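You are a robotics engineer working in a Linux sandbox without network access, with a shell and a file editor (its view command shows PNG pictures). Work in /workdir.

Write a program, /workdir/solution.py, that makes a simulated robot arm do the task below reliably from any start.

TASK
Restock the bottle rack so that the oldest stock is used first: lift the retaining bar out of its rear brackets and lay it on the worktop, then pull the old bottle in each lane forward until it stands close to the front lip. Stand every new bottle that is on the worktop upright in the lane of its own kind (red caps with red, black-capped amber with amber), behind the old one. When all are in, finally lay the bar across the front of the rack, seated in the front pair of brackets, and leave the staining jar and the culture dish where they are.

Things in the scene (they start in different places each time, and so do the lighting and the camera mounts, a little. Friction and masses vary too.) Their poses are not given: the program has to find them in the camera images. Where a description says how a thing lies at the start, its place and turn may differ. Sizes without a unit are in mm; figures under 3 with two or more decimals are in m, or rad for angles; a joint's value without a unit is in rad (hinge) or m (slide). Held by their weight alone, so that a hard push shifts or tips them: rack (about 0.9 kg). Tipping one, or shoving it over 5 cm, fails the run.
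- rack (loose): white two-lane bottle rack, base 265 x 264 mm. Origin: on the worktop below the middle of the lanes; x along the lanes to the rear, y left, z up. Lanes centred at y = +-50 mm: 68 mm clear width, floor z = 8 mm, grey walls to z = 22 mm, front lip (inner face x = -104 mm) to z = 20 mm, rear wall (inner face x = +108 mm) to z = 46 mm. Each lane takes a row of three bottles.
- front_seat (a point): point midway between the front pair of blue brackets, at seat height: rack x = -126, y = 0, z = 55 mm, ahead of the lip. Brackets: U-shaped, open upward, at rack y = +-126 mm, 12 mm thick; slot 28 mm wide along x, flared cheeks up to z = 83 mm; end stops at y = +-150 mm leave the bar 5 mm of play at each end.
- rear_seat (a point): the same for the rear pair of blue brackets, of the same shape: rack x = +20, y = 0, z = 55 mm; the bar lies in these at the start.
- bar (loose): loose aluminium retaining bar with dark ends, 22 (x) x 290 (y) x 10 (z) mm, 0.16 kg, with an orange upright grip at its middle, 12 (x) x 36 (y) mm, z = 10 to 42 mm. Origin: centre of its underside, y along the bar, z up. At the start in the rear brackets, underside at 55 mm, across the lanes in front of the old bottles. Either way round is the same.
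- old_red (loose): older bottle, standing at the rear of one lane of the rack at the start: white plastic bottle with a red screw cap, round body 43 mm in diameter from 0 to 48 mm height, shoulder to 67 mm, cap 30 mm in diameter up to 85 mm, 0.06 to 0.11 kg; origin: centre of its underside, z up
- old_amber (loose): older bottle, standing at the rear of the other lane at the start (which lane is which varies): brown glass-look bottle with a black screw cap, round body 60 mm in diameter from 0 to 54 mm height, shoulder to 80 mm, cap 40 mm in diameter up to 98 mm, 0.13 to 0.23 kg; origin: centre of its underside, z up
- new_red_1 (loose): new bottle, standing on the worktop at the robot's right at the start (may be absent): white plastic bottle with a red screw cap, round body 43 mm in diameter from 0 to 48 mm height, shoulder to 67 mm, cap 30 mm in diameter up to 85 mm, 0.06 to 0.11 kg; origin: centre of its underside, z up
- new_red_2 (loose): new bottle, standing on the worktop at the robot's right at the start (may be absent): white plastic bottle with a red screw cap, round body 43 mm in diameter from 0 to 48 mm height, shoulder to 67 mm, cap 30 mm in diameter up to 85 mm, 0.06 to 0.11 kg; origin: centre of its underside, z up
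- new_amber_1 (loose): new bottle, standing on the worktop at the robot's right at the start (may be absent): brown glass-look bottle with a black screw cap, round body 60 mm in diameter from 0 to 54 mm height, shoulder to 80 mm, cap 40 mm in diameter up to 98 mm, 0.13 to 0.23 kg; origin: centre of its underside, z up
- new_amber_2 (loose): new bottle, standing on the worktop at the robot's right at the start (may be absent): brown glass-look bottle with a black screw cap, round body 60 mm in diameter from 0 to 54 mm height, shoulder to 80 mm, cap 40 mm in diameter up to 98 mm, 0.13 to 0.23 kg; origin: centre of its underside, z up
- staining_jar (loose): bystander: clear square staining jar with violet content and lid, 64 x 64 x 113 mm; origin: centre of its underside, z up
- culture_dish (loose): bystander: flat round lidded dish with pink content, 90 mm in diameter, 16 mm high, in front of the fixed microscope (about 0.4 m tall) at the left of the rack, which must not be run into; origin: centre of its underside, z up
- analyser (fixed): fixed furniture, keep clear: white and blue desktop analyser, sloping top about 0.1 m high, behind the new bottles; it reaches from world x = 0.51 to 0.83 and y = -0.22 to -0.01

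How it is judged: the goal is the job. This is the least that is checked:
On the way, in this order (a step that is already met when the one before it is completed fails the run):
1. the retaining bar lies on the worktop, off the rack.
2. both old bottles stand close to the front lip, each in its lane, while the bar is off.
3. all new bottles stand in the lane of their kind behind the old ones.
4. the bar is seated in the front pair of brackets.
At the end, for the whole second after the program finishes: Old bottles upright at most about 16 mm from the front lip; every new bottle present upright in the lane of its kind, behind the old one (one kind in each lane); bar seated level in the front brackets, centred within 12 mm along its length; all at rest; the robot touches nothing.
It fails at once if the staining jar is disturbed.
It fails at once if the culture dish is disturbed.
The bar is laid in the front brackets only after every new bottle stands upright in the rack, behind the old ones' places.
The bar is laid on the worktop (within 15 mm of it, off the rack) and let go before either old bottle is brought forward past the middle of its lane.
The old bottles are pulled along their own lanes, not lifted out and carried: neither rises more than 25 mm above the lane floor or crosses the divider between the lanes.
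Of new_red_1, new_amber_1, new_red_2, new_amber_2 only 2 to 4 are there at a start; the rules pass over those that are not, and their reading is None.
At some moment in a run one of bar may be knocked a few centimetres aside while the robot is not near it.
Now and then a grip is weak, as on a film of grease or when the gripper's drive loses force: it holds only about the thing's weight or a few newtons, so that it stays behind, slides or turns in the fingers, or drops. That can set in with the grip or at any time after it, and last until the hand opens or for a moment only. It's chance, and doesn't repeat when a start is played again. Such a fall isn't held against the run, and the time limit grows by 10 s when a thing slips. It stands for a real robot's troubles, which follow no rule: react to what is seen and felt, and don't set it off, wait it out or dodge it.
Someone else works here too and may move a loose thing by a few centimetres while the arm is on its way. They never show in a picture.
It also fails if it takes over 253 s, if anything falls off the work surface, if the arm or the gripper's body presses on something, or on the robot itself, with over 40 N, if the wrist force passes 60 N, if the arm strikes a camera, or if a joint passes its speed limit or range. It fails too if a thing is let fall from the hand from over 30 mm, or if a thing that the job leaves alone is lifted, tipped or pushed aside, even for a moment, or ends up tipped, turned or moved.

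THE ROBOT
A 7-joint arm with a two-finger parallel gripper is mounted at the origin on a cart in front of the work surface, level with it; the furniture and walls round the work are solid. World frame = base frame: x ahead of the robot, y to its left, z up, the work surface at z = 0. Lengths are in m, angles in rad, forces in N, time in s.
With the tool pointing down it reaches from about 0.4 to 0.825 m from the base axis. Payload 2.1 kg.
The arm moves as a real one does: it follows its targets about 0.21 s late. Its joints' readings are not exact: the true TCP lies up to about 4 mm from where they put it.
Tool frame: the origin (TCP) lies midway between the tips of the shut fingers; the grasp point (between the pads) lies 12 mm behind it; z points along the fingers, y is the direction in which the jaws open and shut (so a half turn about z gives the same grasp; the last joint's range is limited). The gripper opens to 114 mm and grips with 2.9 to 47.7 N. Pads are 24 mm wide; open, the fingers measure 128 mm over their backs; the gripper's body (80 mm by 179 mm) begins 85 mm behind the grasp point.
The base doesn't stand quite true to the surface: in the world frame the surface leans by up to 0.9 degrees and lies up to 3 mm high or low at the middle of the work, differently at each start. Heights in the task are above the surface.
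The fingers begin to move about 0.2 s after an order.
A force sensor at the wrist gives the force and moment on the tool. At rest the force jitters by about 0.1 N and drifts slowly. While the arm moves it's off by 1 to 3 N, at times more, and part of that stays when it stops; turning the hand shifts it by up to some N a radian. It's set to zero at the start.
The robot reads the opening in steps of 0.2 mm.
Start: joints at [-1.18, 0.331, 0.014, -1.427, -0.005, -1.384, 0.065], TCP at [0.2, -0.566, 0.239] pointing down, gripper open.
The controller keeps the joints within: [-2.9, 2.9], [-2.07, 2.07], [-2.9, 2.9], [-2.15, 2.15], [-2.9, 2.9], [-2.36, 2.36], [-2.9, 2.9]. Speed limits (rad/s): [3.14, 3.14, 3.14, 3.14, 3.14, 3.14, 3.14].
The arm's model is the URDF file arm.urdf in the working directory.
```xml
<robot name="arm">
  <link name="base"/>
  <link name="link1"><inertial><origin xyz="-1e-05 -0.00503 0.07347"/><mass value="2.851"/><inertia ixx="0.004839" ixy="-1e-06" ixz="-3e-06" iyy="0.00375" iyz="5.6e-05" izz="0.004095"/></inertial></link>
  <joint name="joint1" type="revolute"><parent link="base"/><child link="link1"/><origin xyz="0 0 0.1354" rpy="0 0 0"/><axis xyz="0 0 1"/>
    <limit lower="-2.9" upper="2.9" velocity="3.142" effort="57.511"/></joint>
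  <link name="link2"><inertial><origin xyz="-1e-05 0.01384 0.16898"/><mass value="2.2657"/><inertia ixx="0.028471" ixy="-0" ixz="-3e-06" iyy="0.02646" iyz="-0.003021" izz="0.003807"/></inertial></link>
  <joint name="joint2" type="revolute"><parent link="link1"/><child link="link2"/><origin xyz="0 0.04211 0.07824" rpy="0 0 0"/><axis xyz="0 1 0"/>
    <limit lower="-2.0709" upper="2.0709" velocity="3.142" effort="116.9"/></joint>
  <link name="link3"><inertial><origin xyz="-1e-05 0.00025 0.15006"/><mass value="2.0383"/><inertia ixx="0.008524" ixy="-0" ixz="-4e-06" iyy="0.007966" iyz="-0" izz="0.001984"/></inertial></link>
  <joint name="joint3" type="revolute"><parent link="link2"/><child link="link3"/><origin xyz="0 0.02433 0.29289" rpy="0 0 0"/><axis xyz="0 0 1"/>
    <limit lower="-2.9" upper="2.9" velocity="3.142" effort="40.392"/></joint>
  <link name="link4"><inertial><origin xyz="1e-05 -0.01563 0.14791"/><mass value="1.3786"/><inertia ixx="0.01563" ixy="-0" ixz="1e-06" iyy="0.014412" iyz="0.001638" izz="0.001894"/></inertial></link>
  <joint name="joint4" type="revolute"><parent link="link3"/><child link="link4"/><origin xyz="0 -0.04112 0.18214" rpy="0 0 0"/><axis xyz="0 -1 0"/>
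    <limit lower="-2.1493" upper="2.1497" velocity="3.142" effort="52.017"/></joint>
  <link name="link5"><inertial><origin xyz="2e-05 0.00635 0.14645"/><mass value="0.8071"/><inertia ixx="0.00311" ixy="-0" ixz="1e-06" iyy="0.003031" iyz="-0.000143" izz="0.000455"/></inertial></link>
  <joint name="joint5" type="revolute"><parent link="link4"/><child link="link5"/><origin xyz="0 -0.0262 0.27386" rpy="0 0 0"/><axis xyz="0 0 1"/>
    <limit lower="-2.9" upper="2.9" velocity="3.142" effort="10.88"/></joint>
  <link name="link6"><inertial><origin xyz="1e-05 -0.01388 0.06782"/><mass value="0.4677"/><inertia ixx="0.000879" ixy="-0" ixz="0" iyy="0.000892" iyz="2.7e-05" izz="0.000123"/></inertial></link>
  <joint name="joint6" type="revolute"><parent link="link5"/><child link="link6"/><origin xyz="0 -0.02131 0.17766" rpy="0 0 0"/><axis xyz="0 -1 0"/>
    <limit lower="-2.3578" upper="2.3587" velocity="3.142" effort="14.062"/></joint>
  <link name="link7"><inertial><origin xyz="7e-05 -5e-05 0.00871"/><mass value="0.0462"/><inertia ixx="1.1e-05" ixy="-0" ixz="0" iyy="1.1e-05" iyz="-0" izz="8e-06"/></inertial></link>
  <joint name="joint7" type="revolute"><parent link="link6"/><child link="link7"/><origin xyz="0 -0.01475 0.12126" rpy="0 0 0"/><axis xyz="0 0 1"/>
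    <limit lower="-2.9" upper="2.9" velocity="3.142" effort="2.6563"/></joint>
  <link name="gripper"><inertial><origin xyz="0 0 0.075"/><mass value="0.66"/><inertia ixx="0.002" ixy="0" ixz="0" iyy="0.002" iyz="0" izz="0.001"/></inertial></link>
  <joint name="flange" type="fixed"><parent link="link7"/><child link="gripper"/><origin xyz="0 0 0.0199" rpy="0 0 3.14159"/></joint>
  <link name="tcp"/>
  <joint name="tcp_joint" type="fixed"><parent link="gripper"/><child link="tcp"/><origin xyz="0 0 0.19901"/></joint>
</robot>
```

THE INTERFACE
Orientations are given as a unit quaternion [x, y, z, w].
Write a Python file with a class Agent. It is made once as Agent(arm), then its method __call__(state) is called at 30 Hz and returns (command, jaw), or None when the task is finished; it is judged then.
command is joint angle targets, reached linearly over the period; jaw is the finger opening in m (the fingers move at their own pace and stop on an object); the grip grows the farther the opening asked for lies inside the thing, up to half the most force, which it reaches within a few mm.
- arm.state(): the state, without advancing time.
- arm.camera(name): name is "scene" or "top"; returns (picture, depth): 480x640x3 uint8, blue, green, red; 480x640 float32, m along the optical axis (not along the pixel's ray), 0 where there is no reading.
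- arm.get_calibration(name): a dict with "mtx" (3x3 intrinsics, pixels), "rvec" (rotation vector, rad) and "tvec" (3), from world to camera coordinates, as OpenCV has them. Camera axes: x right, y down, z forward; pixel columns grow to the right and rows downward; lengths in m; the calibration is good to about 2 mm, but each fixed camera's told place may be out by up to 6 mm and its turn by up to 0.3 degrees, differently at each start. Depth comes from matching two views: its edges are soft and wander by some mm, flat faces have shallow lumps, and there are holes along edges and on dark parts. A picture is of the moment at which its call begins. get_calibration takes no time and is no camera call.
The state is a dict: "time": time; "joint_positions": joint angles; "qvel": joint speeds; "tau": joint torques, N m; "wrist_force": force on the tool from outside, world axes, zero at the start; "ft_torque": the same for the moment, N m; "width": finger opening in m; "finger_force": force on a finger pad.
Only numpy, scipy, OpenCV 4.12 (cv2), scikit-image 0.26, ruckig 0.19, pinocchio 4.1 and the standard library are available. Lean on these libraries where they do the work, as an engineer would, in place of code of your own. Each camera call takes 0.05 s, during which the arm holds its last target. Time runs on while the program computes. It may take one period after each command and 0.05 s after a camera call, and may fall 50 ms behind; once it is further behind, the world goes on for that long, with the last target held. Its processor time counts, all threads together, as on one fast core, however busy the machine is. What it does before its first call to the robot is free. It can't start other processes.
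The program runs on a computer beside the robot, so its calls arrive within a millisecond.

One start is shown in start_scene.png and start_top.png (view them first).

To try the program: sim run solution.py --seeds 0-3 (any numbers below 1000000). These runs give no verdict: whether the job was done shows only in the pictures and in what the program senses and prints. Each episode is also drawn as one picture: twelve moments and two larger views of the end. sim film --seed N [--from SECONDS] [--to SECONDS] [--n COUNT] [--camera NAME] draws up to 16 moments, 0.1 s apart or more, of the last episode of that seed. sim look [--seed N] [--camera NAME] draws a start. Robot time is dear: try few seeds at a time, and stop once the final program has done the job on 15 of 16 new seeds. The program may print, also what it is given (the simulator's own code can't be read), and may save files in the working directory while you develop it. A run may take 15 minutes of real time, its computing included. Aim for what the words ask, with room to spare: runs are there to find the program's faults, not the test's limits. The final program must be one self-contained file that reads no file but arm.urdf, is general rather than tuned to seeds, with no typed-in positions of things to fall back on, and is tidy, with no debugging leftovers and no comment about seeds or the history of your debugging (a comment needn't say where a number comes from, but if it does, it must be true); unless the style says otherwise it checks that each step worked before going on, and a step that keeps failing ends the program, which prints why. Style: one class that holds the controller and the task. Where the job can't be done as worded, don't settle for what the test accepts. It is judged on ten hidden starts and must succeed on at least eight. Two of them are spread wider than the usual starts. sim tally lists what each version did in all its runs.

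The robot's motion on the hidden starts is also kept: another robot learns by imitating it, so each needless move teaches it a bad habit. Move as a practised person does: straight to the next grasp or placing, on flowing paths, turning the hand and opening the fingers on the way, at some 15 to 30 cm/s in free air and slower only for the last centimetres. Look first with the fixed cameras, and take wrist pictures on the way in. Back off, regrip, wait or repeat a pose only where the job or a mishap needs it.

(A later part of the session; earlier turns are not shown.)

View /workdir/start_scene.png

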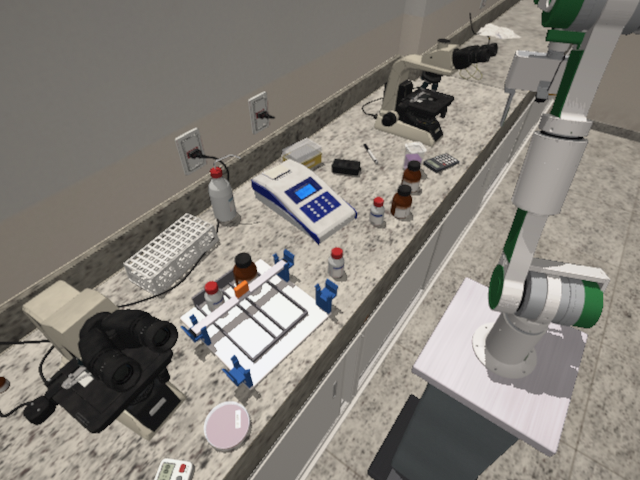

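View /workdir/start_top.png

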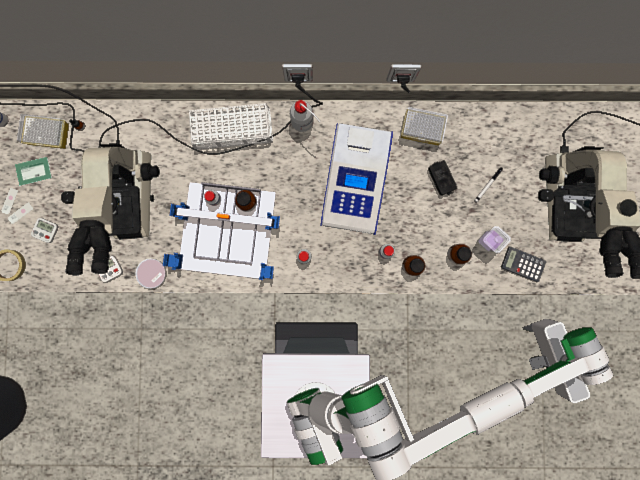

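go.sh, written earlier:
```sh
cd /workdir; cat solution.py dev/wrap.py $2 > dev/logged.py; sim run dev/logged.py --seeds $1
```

```bash
cd /workdir && wc -l solution.py && sed -n 1,420p solution.py
```

```bash
cd /workdir && sed -n 420,860p solution.py
```

```bash
cd /workdir && sed -n 860,1400p solution.py; cat dev/go.sh dev/wrap.py dev/drop.py
```

```text
1308 solution.py
"""Restock the bottle rack: bar off, old bottles forward, new bottles behind them, bar on in front.

Things are found by matching their silhouettes in the two fixed cameras.  The same pictures show the
hand, which ties the cameras and the worktop to the arm.  All planning is done in the worktop frame
(the base frame, levelled to the surface).  A hand pose is (x, y, z, yaw, lean) of the grasp point:
at yaw 0 the jaws work along y, and lean turns the hand about that direction.  A thing has an origin
`at`, a yaw and a lean in the same sense; the bar's length is its own x.
"""
from itertools import product

import cv2
import numpy as np
import pinocchio as pin
import ruckig
from scipy import ndimage
from scipy.optimize import differential_evolution, least_squares
from scipy.spatial.distance import cdist
from scipy.spatial.transform import Rotation

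cv2.setNumThreads(1)


class Record:
    """A bag of named values."""

    def __init__(self, **values):
        vars(self).update(values)


class Mishap(Exception):
    """A step went wrong and may be tried again."""


class Failure(Exception):
    """The job cannot be finished."""


def box(xs, ys, zs):
    return np.array(list(product(xs, ys, zs)), float)


def lathe(*rings):
    """Points of a solid of revolution, from (radius, height) pairs."""
    a = np.linspace(0, 2 * np.pi, 20, endpoint=False)
    return np.vstack([np.c_[r * np.cos(a), r * np.sin(a), np.full(a.size, z)] for r, z in rings])


def bracket(x, side):
    solids = [box((-.019, .019), (.120, .132), (.008, .055)), box((-.017, .017), (.120, .154), (.052, .055)),
              np.vstack([box((-.016, .016), (.150, .154), [.055]), box((-.016, .016), (.154, .157), [.082])])]
    solids += [np.vstack([box((s * .014, s * .019), (.120, .132), [.055]),
                          box((s * .019, s * .023), (.120, .132), [.083])]) for s in (1, -1)]
    return [s * (1, side, 1) + (x, 0, 0) for s in solids]


def scatter(solid):
    """Points some millimetres apart all over a solid."""
    points = np.linspace(solid[:, None], solid[None], 9).reshape(-1, 3)
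    return np.unique(np.round(points / .005), axis=0) * .005


def round_skin(colour, *rings):
    """Points on a bottle's side, with their outward directions."""
    return colour, lathe(*rings), lathe(*[(1, 0)] * len(rings))


def flat_skin(colour, points, normal):
    return colour, points, np.tile(normal, (len(points), 1))


def turn(yaw, lean=0.):
    cy, sy, cl, sl = np.cos(yaw), np.sin(yaw), np.cos(lean), np.sin(lean)
    return np.array([[cy * cl, -sy, cy * sl], [sy * cl, cy, sy * sl], [-sl, 0, cl]])


def wrap(angle, period=np.pi):
    return (angle + period / 2) % period - period / 2


PERIOD = 1 / 30
CAMERAS = ("top", "scene")
TRIES = 6

# The rack, in its own frame
FLOOR, WALL_TOP, LIP, REAR_WALL, LANE_Y, LANE_HALF = .008, .022, -.104, .108, .050, .034
FRONT_SEAT, REAR_SEAT, SEAT_Z = -.126, .020, .055
RACK_X, BASE_HALF, RACK_HALF = (-.150, .120), .132, .158
LIP_GAP, ROW_PITCH = .005, .070

# Each kind: convex solids by colour, points on its skin by colour, and the width and height it is gripped at
KINDS = {
    "rack": Record(parts=[("blue", bracket(x, s)) for x in (FRONT_SEAT, REAR_SEAT) for s in (1, -1)]
                   + [("wall", [box((REAR_WALL, .113), (-.088, .088), (FLOOR, .046))])]),
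    "bar": Record(width=.012, length=.036, grip=.030, height=.042, colour="orange",
                  parts=[("orange", [box((-.018, .018), (-.006, .006), (.010, .042))]),
                         ("metal", [box((x, x + .058), (-.011, .011), (0, .010)) for x in np.arange(5) * .058 - .145])],
                  skin=[flat_skin("orange", box(np.linspace(-.017, .017, 9), (-.005, 0, .005), [.042]), (0, 0, 1)),
                        flat_skin("pale", box(np.r_[-.135:-.03:9j, .03:.135:9j], (-.009, 0, .009), [.010]), (0, 0, 1))]
                  + [flat_skin("orange", box(np.linspace(-.017, .017, 5), [s * .006], (.012, .026, .040)), (0, s, 0))
                     for s in (1, -1)]),
    "red": Record(width=.043, cap=.030, grip=.036, height=.085, colour="red",
                  parts=[("red", [lathe((.015, .068), (.015, .085))]),
                         ("pale", [lathe((.0215, 0), (.0215, .048), (.013, .067))])],
                  skin=[round_skin("red", (.015, .070), (.015, .076), (.015, .083)),
                        flat_skin("red", lathe((.011, .085)), (0, 0, 1)),
                        round_skin("pale", (.0215, .002), (.0215, .015), (.0215, .030), (.0215, .046), (.017, .058))]),
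    "amber": Record(width=.060, cap=.040, grip=.040, height=.098, colour="dark",
                    parts=[("dark", [lathe((.019, .080), (.019, .0965)),
                                     lathe((.029, .046), (.029, .055), (.0245, .068), (.016, .080))]),
                           ("label", [lathe((.030, 0), (.030, .046))])],
                    skin=[round_skin("black", (.020, .084), (.020, .096)),
                          flat_skin("black", lathe((.015, .098)), (0, 0, 1)),
                          round_skin("brown", (.030, .050), (.028, .062), (.023, .073)),
                          round_skin("label", (.030, .002), (.030, .018), (.030, .035))]),
}
RACK_POINTS = np.vstack([scatter(s) for _, solids in KINDS["rack"].parts for s in solids])
RACK_POINTS = RACK_POINTS[RACK_POINTS[:, 2] > .04]
BAR_POINTS = box(np.linspace(-.145, .145, 30), (-.011, .011), [.010])
# The colours that are matched, each with the parts of other things that can be confused with it
MATCHED = {"blue": ("metal",), "orange": ("dark", "label"), "red": (), "dark": ("label", "blue", "wall"),
           "brown": ("dark", "label", "red", "orange")}

# The hand, in the tool frame
PAD_BACK, WRIST_BACK = .012, .328
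RIM = np.array([.021, .087, -.201])  # half sizes and place of the bright rim round the body's top face
BODY = [box((-.025, .025), (-.092, .092), (-.200, -.097)), box((-.062, -.020), (-.020, .020), (-.125, -.082))]
HULL = np.vstack([box((-.025, 0, .025), np.linspace(-.09, .09, 10), [-.097]), BODY[0], BODY[1],
                  lathe((.10, -.34))[::2]])
BALL = np.array([p / np.linalg.norm(p) for p in box(*[(-1, 0, 1)] * 3) if p.any()])
DOWN = np.diag([1., -1., -1.])
SHOULDER, ARM_SPAN = np.array([0, 0, .2136]), (.452, .905)
LEVEL = [0, 1, 3, 4]  # the part of a pose that is not height

# Motion and touch
SPEED, RISE_SPEED, PULL_SPEED, LANDING_SPEED, FEELING_SPEED, TURN_SPEED = .28, .22, .16, .04, .018, 1.7
TALLEST, HEADROOM = .113, .028  # the staining jar is the tallest thing the hand passes over
LOOKOUT = np.array([.28, -.12, .27])  # a hand drawn back to here is out of both cameras' way
KNOCK = .075  # how far a knock may send the bar
SQUEEZE, JAW_PLAYS = .007, (.024, .016, .010)
MARGIN, CRAMPED = .014, 1.5  # the clearance wanted round the hand, and a crowding at which it may touch
FIRM_GRIP, BUMP, TOUCH = 18., 9., 5.

# Plan view of the bench between the microscopes, indexed [x, y]
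CELL = .004
GRID = np.stack(np.meshgrid(np.arange(.28, .94, CELL), np.arange(-.68, .58, CELL), indexing="ij"), -1)

# Spread of the calibration errors: two cameras (turn, shift), worktop (lean, height), joint offsets
SPREAD = np.r_[[.002] * 3, [.0035] * 3, [.002] * 3, [.0035] * 3, .004, .004, .0025, [.0018] * 7]
PIXEL_NOISE = .3


class Agent:
    def __init__(self, arm):
        self.arm = arm
        self.model = pin.buildModelFromUrdf("arm.urdf")
        self.data = self.model.createData()
        self.tcp = self.model.getFrameId("tcp")
        self.level, self.lift = self._axes(4), self._axes(1)
        self.told = {name: arm.get_calibration(name) for name in CAMERAS}
        self.errors, self.expected_errors = np.zeros(SPREAD.size), np.zeros(SPREAD.size)
        self.things, self.landmarks, self.hand_marks = [], [], []
        self.clutter = np.zeros((0, 3))
        self.held, self.tries, self.blocked = None, {}, []
        self._apply_calibration()
        self.script = self._restock()

    def __call__(self, state):
        self.state = state
        try:
            next(self.script)
        except StopIteration:
            return None
        except Failure as why:
            print(f"Stopped: {why}.")
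            return None
        return self._advance(), self.jaw

    # ------------------------------------------------------------------ the task

    def _restock(self):
        self._survey()
        self.q, self.jaw = np.array(self.state["joint_positions"], float), self.state["width"]
        self.applied_errors = self.errors.copy()
        self._halt()
        while True:
            if self._next_job() is None:
                yield from self._back_off()
                if self._next_job() is None:
                    print("Done: the rack is restocked and the bar is seated in front.")
                    return
            self.job = step, thing = self._next_job()
            self.tries[self.job] = self.tries.get(self.job, 0) + 1
            if self.tries[self.job] > TRIES:
                raise Failure(f"the step '{step.__name__.strip('_')}' keeps failing for the {thing.name}")
            try:
                yield from step(thing)
            except Mishap as why:
                print(f"{self.state['time']:.1f} s, {thing.name}: {why}")
                yield from self._back_off()

    def _next_job(self):
        """The first thing that is not yet where it belongs, and the step that takes it there."""
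        lost = [t for t in self.things if t.lost]
        fallen = [b for b in self.bottles if b.lean]
        old = [b for b in self.bottles if b.old and not self._at_front(b)]
        new = [b for b in self.bottles if not b.old and not self._stocked(b)]
        if lost:
            return self._search, max(lost, key=lambda t: t.old)
        if (old or new or fallen) and not self._parked():
            return self._park, self.bar
        if fallen:
            return self._stand_up, fallen[0]
        if old:
            return self._pull_forward, min(old, key=lambda b: np.linalg.norm(b.at[:2] - self.pose[:2]))
        if new:
            bottle = min(new, key=lambda b: np.linalg.norm(b.at[:2] - self.rack.at[:2]))
            in_the_way = [b for b in self.bottles if b.kind == bottle.kind and not b.old and b not in new]
            return self._stock, in_the_way[0] if in_the_way and self._slot(bottle) is None else bottle
        if not self._seated(FRONT_SEAT):
            return self._seat, self.bar
        return None

    def _park(self, bar):
        spot, yaw = self._parking_spot()
        grip = self._plan_grip(bar, spot, yaw)
        yield from self._pick(bar, grip)
        yield from self._place(bar, lambda: (spot, self._hand_yaw(yaw + grip.twist, spot)))

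    def _pull_forward(self, bottle):
        def front():
            return self._from_rack(LIP + LIP_GAP + bottle.width / 2, self.lanes[bottle.kind], FLOOR)

        if not self._in_lane(bottle):
            raise Failure(f"the {bottle.name} has left its lane and may not be carried back")
        yield from self._pick(bottle, self._plan_grip(bottle, front(), self.rack.yaw))
        while True:
            goal = self._holding(self.grip, front(), self.goal[3])
            self._aim_lift(goal[2] + .002, LANDING_SPEED)
            self._aim_level(goal, PULL_SPEED)
            if not (yield from self._until(lambda: self._to_go() < .004 or self.weakened, BUMP)):
                raise Mishap("it caught on something")
            if self._to_go() < .004:
                break
            self._brake()
            yield from self._regrip(bottle, goal[2])
        self._aim_lift(goal[2], LANDING_SPEED)
        yield from self._until(self._arrived)
        yield from self._release(bottle, FLOOR)

    def _stock(self, bottle):
        def place():
            slot = self._slot(bottle)
            if slot is None:
                raise Failure(f"there is no room in its lane for the {bottle.name}")
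            return slot, self._hand_yaw(self.rack.yaw, slot)

        yield from self._pick(bottle, self._plan_grip(bottle, place()[0], self.rack.yaw))
        yield from self._place(bottle, place)

    def _seat(self, bar):
        def seat():
            return self._from_rack(FRONT_SEAT, 0, SEAT_Z)

        grip = self._plan_grip(bar, seat(), self.rack.yaw + np.pi / 2)
        yield from self._pick(bar, grip)
        yield from self._place(bar, lambda: (seat(), self._hand_yaw(self.rack.yaw + np.pi / 2 + grip.twist, seat())))

    def _stand_up(self, bottle):
        """Right a fallen bottle on free worktop, or first lay it there if it lies too awkwardly for that."""
        if bottle.old:
            raise Failure(f"the {bottle.name} has fallen over and may not be lifted out")
        grip = self._plan_fallen_grip(bottle)
        lean = 0. if abs(grip.tilt) < 1. else np.copysign(np.pi / 2, grip.tilt)
        spot = self._free_spot(bottle, grip, lean)
        yield from self._pick(bottle, grip)
        yield from self._place(bottle, lambda: spot, lean)
        bottle.lost = True

    def _search(self, thing):
        """Draw the arm back and look for a thing anywhere on the bench, lying any way."""
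        yield from self._rise(TALLEST + PAD_BACK)
        self._aim_lift(LOOKOUT[2])
        self._aim_level(np.r_[LOOKOUT, self._hand_yaw(0, LOOKOUT), 0])
        yield from self._until(self._arrived)
        yield from self._wait(.3)
        if not self._register(thing, self._look()):
            yield from self._wait(.5)
            raise Mishap("it is nowhere to be seen on the bench")

    def _back_off(self):
        """Let go, lift the hand clear and see how things stand."""
        self._brake()
        if self.held or self.jaw < self.state["width"]:
            self.held, self.jaw = None, self.jaw + SQUEEZE + JAW_PLAYS[1]
            yield from self._wait(.15)
        self._aim_lift(max(self.pose[2], TALLEST + PAD_BACK + 2 * HEADROOM))
        yield from self._until(self._arrived)
        yield from self._wait(.2)
        self._look(insist=self.job[1])

    # ------------------------------------------------------------------ where things belong

    def _on_rack(self, point):
        return (point - self.rack.at) @ turn(self.rack.yaw)

    def _from_rack(self, x, y, z):
        return self.rack.at + turn(self.rack.yaw) @ (x, y, z)

    def _over_rack(self, point):
        x, y, _ = self._on_rack(point)
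        return RACK_X[0] < x < RACK_X[1] and abs(y) < BASE_HALF

    def _over_lanes(self, point):
        x, y, _ = self._on_rack(point)
        return LIP < x < REAR_WALL and abs(y) < LANE_Y + LANE_HALF

    def _in_lane(self, bottle):
        _, y, z = self._on_rack(bottle.at)
        return (self._over_lanes(bottle.at) and not bottle.lean and z < FLOOR + .004
                and abs(y - self.lanes[bottle.kind]) < LANE_HALF + .006 - bottle.width / 2)

    def _at_front(self, bottle):
        return self._in_lane(bottle) and self._on_rack(bottle.at)[0] - bottle.width / 2 - LIP < .013

    def _stocked(self, bottle):
        return self._in_lane(bottle) and self._on_rack(bottle.at)[0] > LIP + 1.2 * bottle.width

    def _seated(self, seat):
        x, y, z = self._on_rack(self.bar.at)
        return abs(x - seat) < .007 and abs(y) < .010 and abs(z - SEAT_Z) < .004 and not self.bar.lean

    def _parked(self):
        spine = self._placed(self.bar, box(np.linspace(-.145, .145, 9), [0], [0]))
        return spine[:, 2].max() < .005 and not any(map(self._over_rack, spine))

    def _rests(self):
        """Whether the bar is in one of the places where it lies level."""
        return self._parked() or self._seated(FRONT_SEAT) or self._seated(REAR_SEAT)

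    def _slot(self, bottle):
        """The foremost free place for a new bottle behind the old one, or None."""
        row = [self._on_rack(b.at)[0] for b in self.bottles
               if b is not bottle and b.kind == bottle.kind and self._in_lane(b)] or [LIP + bottle.width / 2]
        last = REAR_WALL - bottle.width / 2
        places = np.arange(min(row), last, .0005)
        gaps = np.minimum(np.abs(places[:, None] - row).min(1) - bottle.width, last - places)
        gaps = np.minimum(gaps, ROW_PITCH - bottle.width)
        if gaps.max(initial=0) < .003:
            return None
        return self._from_rack(places[gaps.argmax()], self.lanes[bottle.kind], FLOOR)

    # ------------------------------------------------------------------ picking and placing

    def _pick(self, thing, grip):
        """Travel to a thing, following what is seen of it on the way, and grip it."""
        offset, twist = grip.pose[:3] - thing.at, grip.pose[3] - thing.yaw

        def goal():
            return np.r_[thing.at + offset, grip.pose[3] + wrap(thing.yaw + twist - grip.pose[3]), grip.pose[4]]

        yield from self._rise(TALLEST + PAD_BACK)
        self.grip, self.jaw = grip, grip.width + grip.play
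        self._aim_level(goal())
        if len(self.hand_marks) < 4:
            for distance in np.arange(self._to_go() - .25, .12, -.2):
                yield from self._until(lambda: self._to_go() < distance)
                yield from self._sight_hand()
                self._aim_level(goal())
        yield from self._until(lambda: self._to_go() < .035)
        if self._glance(thing) is False and self.tries[self.job] == 1:  # a later try follows a better look
            raise Mishap("it is no longer where it was")
        crowding = self._crowding(goal(), self.jaw, self._obstacles(thing, thing.at, .16))
        if crowding > grip.crowding + CRAMPED and not thing.lean:
            raise Mishap("it has been moved up against something")
        self._aim_level(goal())
        yield from self._until(lambda: self._to_go() < .012 and abs(self.state["width"] - self.jaw) < .012)
        wary = thing.rough or crowding > CRAMPED or self.blocked
        if not (yield from self._descend(goal()[2], .055 if wary else 0, FEELING_SPEED, BUMP)):
            self.blocked.append(goal())
            raise Mishap("the fingers met something on the way down")
        yield from self._close(thing)
        self.blocked = []

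    def _close(self, thing):
        """Close the fingers, using the moment to check the rest of the scene."""
        grip, deadline = self.grip, self.state["time"] + 1.2
        self.jaw = grip.width - SQUEEZE
        yield from self._wait(.12)
        self._look(but=thing)
        if self._next_job() and self._next_job()[0] != self.job[0]:
            raise Mishap("something else needs seeing to first")
        yield from self._until(lambda: self.state["time"] > deadline or
                               self.state["finger_force"] > 1 and self.state["width"] < grip.width + .002)
        if not -.004 < self.state["width"] - grip.width < .003:
            self.blocked.append(self.pose.copy())
            raise Mishap("the fingers did not close on it")
        self.held, self.weakened, self.gripped_at = thing, False, self.state["time"]
        grip.offset = (thing.at - self.pose[:3]) @ turn(*self.pose[3:]) * (1, 0, 1)

    def _regrip(self, thing, z):
        """Answer a weak grip: set the thing down where it is, open the fingers and close them again."""
        print(f"{self.state['time']:.1f} s, {thing.name}: the grip is weak, so it is renewed")
        self.tries[self.job] += 1
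        if self.tries[self.job] > TRIES:
            raise Failure(f"the grip on the {thing.name} keeps giving way")
        self._aim_lift(z, .1, sharp=True)
        yield from self._until(self._arrived, BUMP)
        yield from self._wait(.1)
        thing.at = np.r_[(self.pose[:3] + turn(*self.pose[3:]) @ self.grip.offset)[:2], thing.at[2]]
        thing.marks, self.held, self.jaw = [], None, self.grip.width + self.grip.play
        yield from self._until(lambda: self.state["width"] > self.grip.width + .003)
        self._aim_lift(z, LANDING_SPEED)
        yield from self._until(self._arrived, BUMP)
        yield from self._close(thing)

    @staticmethod
    def _holding(grip, spot, yaw, lean=0.):
        """The hand pose that puts a thing held with a grip at a spot."""
        lean -= grip.tilt
        return np.r_[spot - turn(yaw, lean) @ grip.offset, yaw, lean]
```

```text
        return np.r_[spot - turn(yaw, lean) @ grip.offset, yaw, lean]

    def _place(self, thing, place, lean=0.):
        """Carry the held thing to place() = (spot, hand yaw) and set it down; if that is blocked, on free worktop."""
        yield from self._lift_off(thing)
        if not (yield from self._set_down(thing, place, lean)) and self._over_rack(place()[0]):
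            print(f"{self.state['time']:.1f} s, {thing.name}: its place is blocked, so it is set aside")
            self._aim_lift(TALLEST + HEADROOM + thing.height)
            yield from self._until(self._arrived)
            if thing is self.bar:
                spot, yaw = self._parking_spot()
                aside = spot, self._hand_yaw(yaw + self.grip.twist, spot)
            else:
                aside = self._free_spot(thing, self.grip, lean)
            yield from self._set_down(thing, lambda: aside, lean)
            yield from self._release(thing, 0.)
            thing.lost = True
        else:
            yield from self._release(thing, place()[0][2])

    def _lift_off(self, thing):
        """Raise the held thing to travelling height."""
        ground = self.pose[2]
        clear = TALLEST + (np.linalg.norm(self.grip.offset) + .025 if thing.lean else thing.grip)
        if thing is self.bar and self._parked():
            way_out = self._way_out()
            if way_out.any():
                self._aim_lift(ground + .003, LANDING_SPEED)
                self._aim_level(self.pose + np.r_[way_out, 0, 0], .08)
                yield from self._until(lambda: self._to_go() < .004)
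        while True:
            self._aim_lift(max(clear, ground) + HEADROOM)
            if not (yield from self._until(lambda: self.pose[2] > clear - .012 or self.weakened, BUMP + 3)):
                self._aim_lift(ground, .1)
                yield from self._until(self._arrived, BUMP + 3)
                raise Mishap("it is caught under something")
            if not self.weakened or ground > clear:
                return
            yield from self._regrip(thing, ground)

    def _set_down(self, thing, place, lean):
        """Travel with the held thing and lower it; False if it comes to rest well above its place."""
        self._aim_level(self._holding(self.grip, *place(), lean))
        if self._over_rack(place()[0]):
            yield from self._until(lambda: self._to_go() < .035)
            self._glance(self.rack)
        goal = self._holding(self.grip, *place(), lean)
        self._aim_level(goal)
        yield from self._until(lambda: self._to_go() < .010)
        if thing.rough or self.weakened:  # how low it hangs in the fingers is not known: feel for the surface
            yield from self._descend(goal[2] - .006, .030, FEELING_SPEED, TOUCH)
        else:
            yield from self._descend(goal[2] + .0005, .012, LANDING_SPEED, BUMP)
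        return self.pose[2] < goal[2] + .03

    def _release(self, thing, z):
        """Open the fingers, using the moment to check the rest of the scene."""
        yield from self._wait(.06)
        thing.at = np.r_[(self.pose[:3] + turn(*self.pose[3:]) @ self.grip.offset)[:2], z]
        thing.yaw, thing.lean, thing.rough, thing.marks = self.pose[3] - self.grip.twist, 0., False, []
        self.held, self.jaw = None, self.grip.width + JAW_PLAYS[0]
        yield from self._wait(.1)
        self._look(but=thing)
        yield from self._until(lambda: self.state["width"] > self.grip.width + .002)

    def _rise(self, clear):
        """Head for the travelling height; sideways travel may begin when this returns."""
        self._aim_lift(clear + HEADROOM, .1 if self.pose[2] > clear + HEADROOM else RISE_SPEED)
        yield from self._until(lambda: self.pose[2] > clear - .012)

    def _descend(self, z, slow_stretch, slow_speed, force):
        """Go down to z, slowly over the last stretch; False if something was met before."""
        if slow_stretch:
            self._aim_lift(z + slow_stretch, arrive=-slow_speed)
            if not (yield from self._until(lambda: not self.lift.moving, BUMP)):
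                return False
        self._aim_lift(z, slow_speed if slow_stretch else RISE_SPEED)
        return (yield from self._until(self._arrived, force))

    # ------------------------------------------------------------------ choosing grips and free places

    def _hand_yaw(self, yaw, at):
        """Of the equivalent hand turns, the nearest one that the last joint allows."""
        options = self.pose[3] + wrap(yaw - self.pose[3]) + np.array([0, np.pi, -np.pi])
        return min(options[np.abs(np.arctan2(at[1], at[0]) - options) < 2.65], key=lambda a: abs(a - self.pose[3]))

    @staticmethod
    def _reaches(pose):
        wrist = pose[:3] + turn(*pose[3:])[:, 2] * WRIST_BACK
        return ARM_SPAN[0] < np.linalg.norm(wrist - SHOULDER) < ARM_SPAN[1]

    def _obstacles(self, but, near, radius):
        """Points of the furniture and of all things but one, round a place."""
        points = [self.clutter, self._placed(self.rack, RACK_POINTS)]
        for thing in self.things:
            if thing not in (but, self.rack) and not thing.lost:
                points += [self._placed(thing, skin) for _, skin, _ in thing.skin]
        points = np.vstack(points)
        return points[np.linalg.norm(points[:, :2] - near[:2], axis=1) < radius]

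    @staticmethod
    def _crowding(pose, opening, points):
        """How far the hand, coming down to a pose, intrudes into the margin round some points."""
        fingers = [box((-.012, 0, .012), [s * (opening / 2 + t)], [z]) for s in (1, -1)
                   for t, z in ((0, 0), (.007, 0), (.010, -.04))]
        hand = (np.vstack([HULL, *fingers]) + (0, 0, PAD_BACK)) @ (turn(*pose[3:]) @ DOWN).T + pose[:3]
        points = points[points[:, 2] > hand[:, 2].min() - MARGIN]
        gaps = cdist(hand[:, :2], points[:, :2], "sqeuclidean") + np.maximum(hand[:, 2:] - points[:, 2], 0) ** 2
        return (np.maximum(1 - np.sqrt(gaps.min(1, initial=1)) / MARGIN, 0) ** 2).sum()

    def _best_grip(self, thing, candidates, points):
        """Of some (pose, width, twist, penalty), the grip with the most room, shunning those that were blocked."""
        options = []
        for pose, width, twist, penalty in candidates:
            for tried in self.blocked:
                apart = np.r_[(pose[:3] - tried[:3]) / .012, wrap(pose[3] - tried[3]) / .3, (abs(pose[4]) - abs(tried[4])) / .6]
                penalty += 4 * np.exp(-apart @ apart)
            for play in JAW_PLAYS:
                crowding = self._crowding(pose, width + play, points)
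                grip = Record(pose=pose, width=width, play=play, twist=twist, crowding=crowding,
                              offset=(thing.at - pose[:3]) @ turn(*pose[3:]),
                              tilt=thing.lean * np.cos(pose[3] - thing.yaw) - pose[4])
                options.append((crowding + penalty - 50 * play, grip))
                if crowding < .3:
                    break
        if not options:
            raise Failure(f"the {thing.name} or its destination is out of reach")
        return min(options, key=lambda option: option[0])[1]

    def _plan_grip(self, thing, spot, spot_yaw):
        """A grip from above, with the least lean that reaches both the thing and its destination."""
        if thing is self.bar:  # across its handle, or along it where there is no room beside the bar
            ways = [(thing.yaw, thing.width, 0., 0.), (thing.yaw + np.pi / 2, thing.length, np.pi / 2, .6 + 20 * abs(thing.lean))]
        else:
            turns = np.radians([0] if self._over_lanes(thing.at) else np.arange(-90, 90, 15))
            ways = [(self.rack.yaw + a, thing.width, 0., .2 * abs(a)) for a in turns]
        centre, candidates = self._placed(thing, np.array([0, 0, thing.grip])), []
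        for yaw, width, twist, penalty in ways:
            nearest = self._hand_yaw(yaw, centre)
            for yaw in [nearest] + [nearest + np.pi, nearest - np.pi] * (thing is self.bar):
                tilt, end_yaw = thing.lean * np.cos(yaw - thing.yaw), yaw + wrap(spot_yaw + twist - yaw)
                for lean in sorted(np.linspace(-.4, .4, 41), key=abs):
                    pose, end = np.r_[centre, yaw, tilt + lean], np.r_[spot + (0, 0, thing.grip), end_yaw, lean]
                    if self._reaches(pose) and self._reaches(end):
                        if abs(np.arctan2(centre[1], centre[0]) - yaw) < 2.65:
                            candidates.append((pose, width, twist, penalty + 2 * abs(lean) + .3 * abs(yaw - nearest)))
                        break
        return self._best_grip(thing, candidates, self._obstacles(thing, centre, .16))

    def _plan_fallen_grip(self, bottle):
        """A grip across a fallen bottle, leaning towards its cap if there is room, so that it can be stood up."""
        stations = ((bottle.grip - .004, bottle.width, 0.), (bottle.grip + .008, bottle.width, .3),
                    (.016, bottle.width, .5), (.006, bottle.width, 1.), (bottle.height - .005, bottle.cap, 1.2))
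        candidates = []
        for tilt, flip in product(np.radians([45, 55, 35, 20, 70, 90, 110]), (-2, -1, 0, 1)):
            yaw, lean = bottle.yaw % (2 * np.pi) + flip * np.pi, (bottle.lean - tilt) * (-1) ** flip
            tips = PAD_BACK * np.cos(lean) + .012 * abs(np.sin(lean))
            penalty = .5 * abs(tilt - np.pi / 4) + 1.5 * (tilt > 1) + .1 * abs(yaw - self.pose[3])
            for station, width, awkward in stations if abs(lean) < 1 else ():
                centre = self._placed(bottle, np.array([0, 0, station]))
                pose = np.r_[centre[:2], max(centre[2], WALL_TOP * self._over_lanes(centre) + tips + .003), yaw, lean]
                if self._can_travel(self.pose, pose):
                    candidates.append((pose, width, 0., penalty + awkward))
        return self._best_grip(bottle, candidates, self._obstacles(bottle, bottle.at, .40))

    def _way_out(self):
        """The slide that gets a knocked bar out from under anything that may overhang it."""
        points = self._obstacles(self.bar, self.bar.at, .25)
        points, outline = points[points[:, 2] > .03, :2], self._placed(self.bar, BAR_POINTS)[:, :2]

        def gap(slide):
            return cdist(outline + slide[:2], points).min(initial=1)

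        if gap(np.zeros(3)) > .008:
            return np.zeros(3)
        slides = [turn(self.bar.yaw) @ (0, side * distance, 0) for side in (1, -1) for distance in np.arange(.01, .05, .005)]
        slides = [s for s in slides if gap(s / 2) >= gap(0 * s) and not self._over_rack(self.bar.at + s)]
        return max(slides, key=lambda s: min(gap(s), .012) - .05 * np.linalg.norm(s), default=np.zeros(3))

    def _can_travel(self, start, end):
        """Whether the arm can go over from one pose and down to another, clear of its limits and of tall things."""
        over = [np.r_[p[:2], max(p[2], TALLEST + HEADROOM + .02), p[3:]] for p in (self.pose, start, end)]
        tall, q = self.clutter[self.clutter[:, 2] > TALLEST + .02][::3], self.q
        for pose in *np.linspace(over[0], over[1], 8), *np.linspace(over[1], over[2], 8), end:
            if not self._reaches(pose):
                return False
            q = self._solve(pose, q)
            if (np.abs(q) > self.model.upperPositionLimit - .025).any() or q[5] > -.35:
                return False
        return not any(self._crowding(pose, .08, tall) for pose in np.linspace(over[1], over[2], 5)[1:])

    def _distance_from(self, points, mask=False):
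        """Plan view of the distance to the nearest of some points or masked cells."""
        mask = np.zeros(GRID.shape[:2], bool) | mask
        mask[self._cells(points)] = True
        return ndimage.distance_transform_edt(~mask) * CELL

    def _rack_area(self, xs, half_width):
        area = box(np.arange(*xs, .002), np.arange(-half_width, half_width, .002), [0])
        return self._placed(self.rack, area)

    def _free_spot(self, bottle, grip, lean):
        """A bare place and a hand yaw for setting a bottle down, upright or lying ready to be stood up."""
        others = self._obstacles(bottle, bottle.at, 2.)
        taken = np.vstack([others, self._placed(self.bar, BAR_POINTS), self._rack_area(RACK_X, RACK_HALF)])
        room = np.minimum(self._distance_from(taken, self.litter), self._distance_from(others[:0], self.delicate) - .03)
        spots, room = GRID[::5, ::5].reshape(-1, 2), room[::5, ::5].ravel()
        cost = np.linalg.norm(spots - grip.pose[:2], axis=1) + np.linalg.norm(spots - self.rack.at[:2], axis=1)
        fit = (room > .04) & (np.abs(np.linalg.norm(spots, axis=1) - .6) < .17) & (spots[:, 1] < self.rack.at[1])
        for i in [i for i in np.argsort(cost - 15 * np.minimum(room, .07)) if fit[i]][:60]:
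            centre = np.r_[spots[i], bottle.width / 2 if lean else bottle.grip]
            points = others[np.linalg.norm(others[:, :2] - spots[i], axis=1) < .40]
            for yaw in grip.pose[3] + np.array(sorted(np.radians(np.arange(-180, 181, 30)), key=abs)):
                spot = centre - turn(yaw, lean) @ (0, 0, bottle.grip)
                poses = [self._holding(grip, spot, yaw, lean)] + [np.r_[centre, yaw, lean / 2]] * bool(lean)
                if all(self._can_travel(grip.pose, p) and self._crowding(p, bottle.width + JAW_PLAYS[0], points) < .05
                       for p in poses):
                    return spot, yaw
        raise Failure(f"there is no free worktop on which to set the {bottle.name}")

    def _parking_spot(self):
        """A near stretch of bare worktop, from which a knock sends the bar neither into harm nor out of reach."""
        points = self._obstacles(self.bar, self.rack.at, 2.)
        new = np.reshape([b.at for b in self.bottles if not self._over_rack(b.at)], (-1, 3))
        low = self._distance_from(np.vstack([points, self._rack_area(RACK_X, RACK_HALF)]), self.litter)
        tall = self._distance_from(np.vstack([points[points[:, 2] > .092], self._rack_area((LIP, .095), .07)]))
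        delicate = self._distance_from(new, self.delicate)
        brackets = self._distance_from(self._placed(self.rack, RACK_POINTS[np.abs(RACK_POINTS[:, 1]) > .1]))
        spots = GRID[::2, ::2].reshape(-1, 2)
        spots = spots[(low[::2, ::2].ravel() > .015) & (np.abs(np.linalg.norm(spots, axis=1) - .61) < .16)]
        options = []
        for twist in np.radians(np.arange(-90, 90, 7.5)):
            across, along = turn(self.rack.yaw + twist)[:2, :2].T
            bar = self._cells(spots[:, None] + np.linspace(-.14, .14, 15)[:, None] * along)
            hand = self._cells(spots[:, None] + np.linspace(-.07, .07, 5)[:, None] * across)
            room = np.minimum(low[bar].min(1) - .011, tall[hand].min(1) - .02)
            score = (np.minimum(room, .02) + .4 * np.minimum(room, .05)
                     + np.minimum(delicate[bar].min(1) - .011, KNOCK)
                     + .6 * np.minimum(brackets[self._cells(spots)], KNOCK + .01)
                     - .04 * np.linalg.norm(spots - self.rack.at[:2], axis=1) - .002 * abs(twist) - (room < .008))
            i = score.argmax()
            options.append((score[i], *spots[i], self.rack.yaw + twist + np.pi / 2))
        score, x, y, yaw = max(options)
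        if score < -.5:
            raise Failure("there is no room on the worktop for the bar")
        return np.array([x, y, 0.]), yaw

    # ------------------------------------------------------------------ motion

    @staticmethod
    def _axes(count):
        axes = Record(generator=ruckig.Ruckig(count, PERIOD), now=ruckig.InputParameter(count),
                      next=ruckig.OutputParameter(count), moving=False)
        axes.now.synchronization = ruckig.Synchronization.Phase
        return axes

    def _halt(self):
        """Make the hand's present pose the commanded one."""
        tool = self._tool(self.state["joint_positions"])
        rotation, q = tool.rotation @ DOWN, self.state["joint_positions"]
        yaw = q[0] - q[6] + wrap(np.arctan2(-rotation[0, 1], rotation[1, 1]) - q[0] + q[6], 2 * np.pi)
        self.pose = np.r_[tool.act(np.array([0, 0, -PAD_BACK])), yaw, np.arctan2(-rotation[2, 0], rotation[2, 2])]
        self.goal = self.pose.copy()
        for axes, position in (self.level, self.pose[LEVEL]), (self.lift, self.pose[[2]]):
            axes.now.current_position = position
            axes.now.current_velocity = axes.now.current_acceleration = 0 * position
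            axes.moving = False

    def _brake(self):
        """Bring the sideways motion smoothly to rest."""
        if self.level.moving:
            velocity, goal = np.array(self.level.now.current_velocity), self.pose.copy()
            goal[LEVEL] += velocity * (.1 + np.linalg.norm(velocity[:2]) / 1.6)
            self._aim_level(goal)

    def _aim_level(self, goal, speed=SPEED):
        self.goal[LEVEL] = self.level.now.target_position = goal[LEVEL]
        way = np.abs(goal[:2] - self.pose[:2])
        share = np.maximum(way / (np.linalg.norm(way) + 1e-9), .3)
        leaning = max(abs(goal[4]), abs(self.pose[4])) > .4
        self.level.now.max_velocity = np.r_[speed * share, TURN_SPEED, .8] * (.6 if leaning else 1)
        self.level.now.max_acceleration = np.r_[.8 * share, 4., 2.]
        self.level.now.max_jerk = np.r_[5. * share, 25., 12.]
        self.level.moving = True

    def _aim_lift(self, z, speed=RISE_SPEED, arrive=0., sharp=False):
        self.goal[2] = z
        now = self.lift.now
        now.target_position, now.target_velocity, now.max_velocity = [z], [arrive], [speed]
        now.max_acceleration, now.max_jerk = ([2.5], [50.]) if sharp else ([.8], [6.])
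        self.lift.moving = True

    def _advance(self):
        """One period along the trajectory, as joint targets."""
        for axes, index in (self.level, LEVEL), (self.lift, [2]):
            if axes.moving:
                axes.moving = axes.generator.update(axes.now, axes.next) == ruckig.Result.Working
                axes.next.pass_to_input(axes.now)
                self.pose[index] = axes.next.new_position
        self.applied_errors += .2 * (self.errors - self.applied_errors)  # a new calibration takes hold gradually
        limit = self.model.upperPositionLimit - .015
        step = np.clip(self._solve(self.pose, self.q), -limit, limit) - self.q
        self.q = self.q + step / max(1., np.abs(step).max() / (2.5 * PERIOD))
        return self.q

    def _solve(self, pose, q):
        """Inverse kinematics from a nearby solution, with the elbow kept up."""
        rotation, offsets = turn(*pose[3:]) @ DOWN, self.applied_errors[15:]
        target = self._worktop(self.applied_errors) * pin.SE3(rotation, pose[:3] + rotation[:, 2] * PAD_BACK)
        for _ in range(3):
            jacobian = pin.computeFrameJacobian(self.model, self.data, q + offsets, self.tcp, pin.LOCAL_WORLD_ALIGNED)
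            tool = pin.updateFramePlacement(self.model, self.data, self.tcp)
            miss = np.r_[target.translation - tool.translation, pin.log3(target.rotation @ tool.rotation.T), -.02 * q[2]]
            q = q + np.linalg.solve(np.vstack([jacobian, np.eye(7)[2]]), miss)
        return q

    def _tool(self, q):
        pin.framesForwardKinematics(self.model, self.data, q + self.errors[15:])
        return self._worktop(self.errors).actInv(self.data.oMf[self.tcp])

    def _to_go(self):
        return np.linalg.norm(self.goal[:2] - self.pose[:2]) + np.abs(self.goal[3:] - self.pose[3:]) @ (.05, .15)

    def _arrived(self):
        return not (self.level.moving or self.lift.moving)

    def _until(self, done, force=np.inf):
        """Keep moving until done(), minding the grip; halts and returns False if the wrist feels the given force."""
        rest = np.array(self.state["wrist_force"])
        while not done():
            yield
            if self.held and self.state["time"] > self.gripped_at + .08:
                self.weakened |= self.state["finger_force"] < FIRM_GRIP
                if self.state["width"] < self.grip.width - SQUEEZE + .0015:
                    raise Mishap("it slipped from the fingers")
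            if np.linalg.norm(self.state["wrist_force"] - rest) > force:
                self._halt()
                return False
        return True

    def _wait(self, seconds):
        end = self.state["time"] + seconds
        yield from self._until(lambda: self.state["time"] > end)

    # ------------------------------------------------------------------ calibration

    @staticmethod
    def _worktop(errors):
        """The worktop frame in the base frame."""
        rotation, middle = pin.exp3(np.r_[errors[12:14], 0]), np.array([.55, 0, 0])
        return pin.SE3(rotation, middle - rotation @ middle + (0, 0, errors[14]))

    def _projections(self, errors):
        """For each camera, the 3 x 4 matrix from the worktop frame to pixels."""
        worktop, projections = self._worktop(errors), {}
        for name, error in zip(CAMERAS, errors[:12].reshape(2, 6)):
            told = self.told[name]
            camera = pin.SE3(pin.exp3(np.ravel(told["rvec"])), np.ravel(told["tvec"]))
            projections[name] = told["mtx"] @ (pin.SE3(pin.exp3(error[:3]), error[3:]) * camera * worktop).homogeneous[:3]
        return projections

    def _apply_calibration(self):
        self.projection = self._projections(self.errors)
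        self.eye = {name: -np.linalg.solve(p[:, :3], p[:, 3]) for name, p in self.projection.items()}
        for thing in self.things:
            self._fit(thing)

    def _pixels(self, name, points):
        p = points @ self.projection[name][:, :3].T + self.projection[name][:, 3]
        return p[..., :2] / p[..., 2:]

    @staticmethod
    def _misses(marks, points, projections):
        """Weighted distances between where points project and where their marks were seen."""
        matrices = np.array([projections[m.camera] for m in marks])
        p = np.einsum("nij,nj->ni", matrices, np.c_[points, np.ones(len(marks))])
        miss = p[:, :2] / p[:, 2:] - np.array([m.pixel for m in marks])
        return np.einsum("nij,nj->ni", np.array([m.weight for m in marks]), miss).ravel()

    def _calibrate(self):
        """Bundle adjustment over the things both cameras saw at the start and all sightings of the hand."""
        marks = [m for t in self.landmarks for m in t.marks] + self.hand_marks
        rack, *others = self.landmarks
        brackets = np.array([m.point for m in rack.marks])
        heights = [m.point[2] + t.at[2] for t in others for m in t.marks]
        owner = [i for i, t in enumerate(others) for _ in t.marks]
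        hands = np.array([m.point for m in self.hand_marks]).reshape(-1, 3)
        jacobians = np.array([m.jacobian for m in self.hand_marks]).reshape(-1, 3, 7)

        def misses(x):
            errors, (rack_x, rack_y, yaw), places = np.split(x, [SPREAD.size, SPREAD.size + 3])
            worktop = self._worktop(errors)
            points = np.vstack([brackets @ turn(yaw).T + (rack_x, rack_y, 0), np.c_[places.reshape(-1, 2)[owner], heights],
                                (hands + jacobians @ errors[15:] - worktop.translation) @ worktop.rotation])
            return self._misses(marks, points, self._projections(errors))

        start = np.r_[self.errors, rack.at[:2], rack.yaw, np.ravel([t.at[:2] for t in others])]
        here = misses(start)
        slope = np.array([misses(start + nudge) - here for nudge in np.eye(start.size) * 1e-5]).T / 1e-5
        prior = np.eye(SPREAD.size, start.size) / SPREAD[:, None]
        drift, trust = (self.errors - self.expected_errors) / SPREAD, np.ones(here.size)
        for scale in 8, 4, 2, 2, 2:  # reweighting shuts out false sightings
            step = np.linalg.lstsq(np.vstack([slope * trust[:, None], prior]), -np.r_[here * trust, drift], rcond=None)[0]
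            left = np.linalg.norm((here + slope @ step).reshape(-1, 2), axis=1)
            trust = np.repeat(1 / np.hypot(1, left / scale), 2)
        self.errors = self.errors + step[:SPREAD.size]
        self._apply_calibration()

    def _mark_hand(self, view):
        """Find the bright rim of the gripper's body near where the joints put it."""
        tool = self._tool(view.q)
        sides = [flat_skin(None, box([s * RIM[0]], np.r_[-.078:-.034:16j, .034:.078:16j], [RIM[2]]), (0, 1, 0))
                 for s in (1, -1)]
        sides += [flat_skin(None, box(np.linspace(-.013, .013, 14), [s * RIM[1]], [RIM[2]]), (1, 0, 0)) for s in (1, -1)]
        points, tangents = (np.vstack([side[i] for side in sides]) @ tool.rotation.T for i in (1, 2))
        pixels = self._pixels(view.name, points + tool.translation)
        normals = (self._pixels(view.name, points + tool.translation + .001 * tangents) - pixels) @ [[0, 1], [-1, 0]]
        normals /= np.linalg.norm(normals, axis=1, keepdims=True)
        probes = (pixels[:, None] + np.arange(-12, 12.1, .25)[:, None] * normals[:, None]).astype(np.float32)
        profile = np.log(cv2.remap(view.picture, probes, None, cv2.INTER_CUBIC).mean(2) + 10)
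        flanks = np.roll(profile, 6, 1), np.roll(profile, -6, 1)
        ridge = np.clip(profile - np.maximum(*flanks), -.03, .06) + np.clip(profile - np.mean(flanks, 0), -.1, .2) / 2
        sightings = sum(m.camera == view.name for m in self.hand_marks)
        shift = np.zeros(2)
        for span, step in (7 if sightings < 3 else 2.5, .5), (.6, .1):
            shifts = shift + box(*[np.arange(-span, span + step / 2, step)] * 2, [0])[:, :2]
            rows = np.broadcast_to(np.arange(len(points)), (len(shifts), len(points)))
            response = ndimage.map_coordinates(ridge, [rows, (shifts @ normals.T + 12) * 4], order=1)
            best = response.sum(1).argmax()
            shift, found = shifts[best], response[best] > .04
        if found.mean() < .45 or found[-28:].sum() < 9:
            return
        middle = np.array([0, 0, RIM[2]])
        jacobian = pin.computeFrameJacobian(self.model, self.data, view.q, self.tcp, pin.LOCAL_WORLD_ALIGNED)
        tcp = pin.updateFramePlacement(self.model, self.data, self.tcp)
        self.hand_marks.append(Record(
            camera=view.name, pixel=self._pixels(view.name, tool.act(middle)) + shift, weight=np.eye(2) / PIXEL_NOISE,
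            point=tcp.act(middle), jacobian=jacobian[:3] - pin.skew(tcp.rotation @ middle) @ jacobian[3:]))

    def _sight_hand(self):
        for name in CAMERAS:
```

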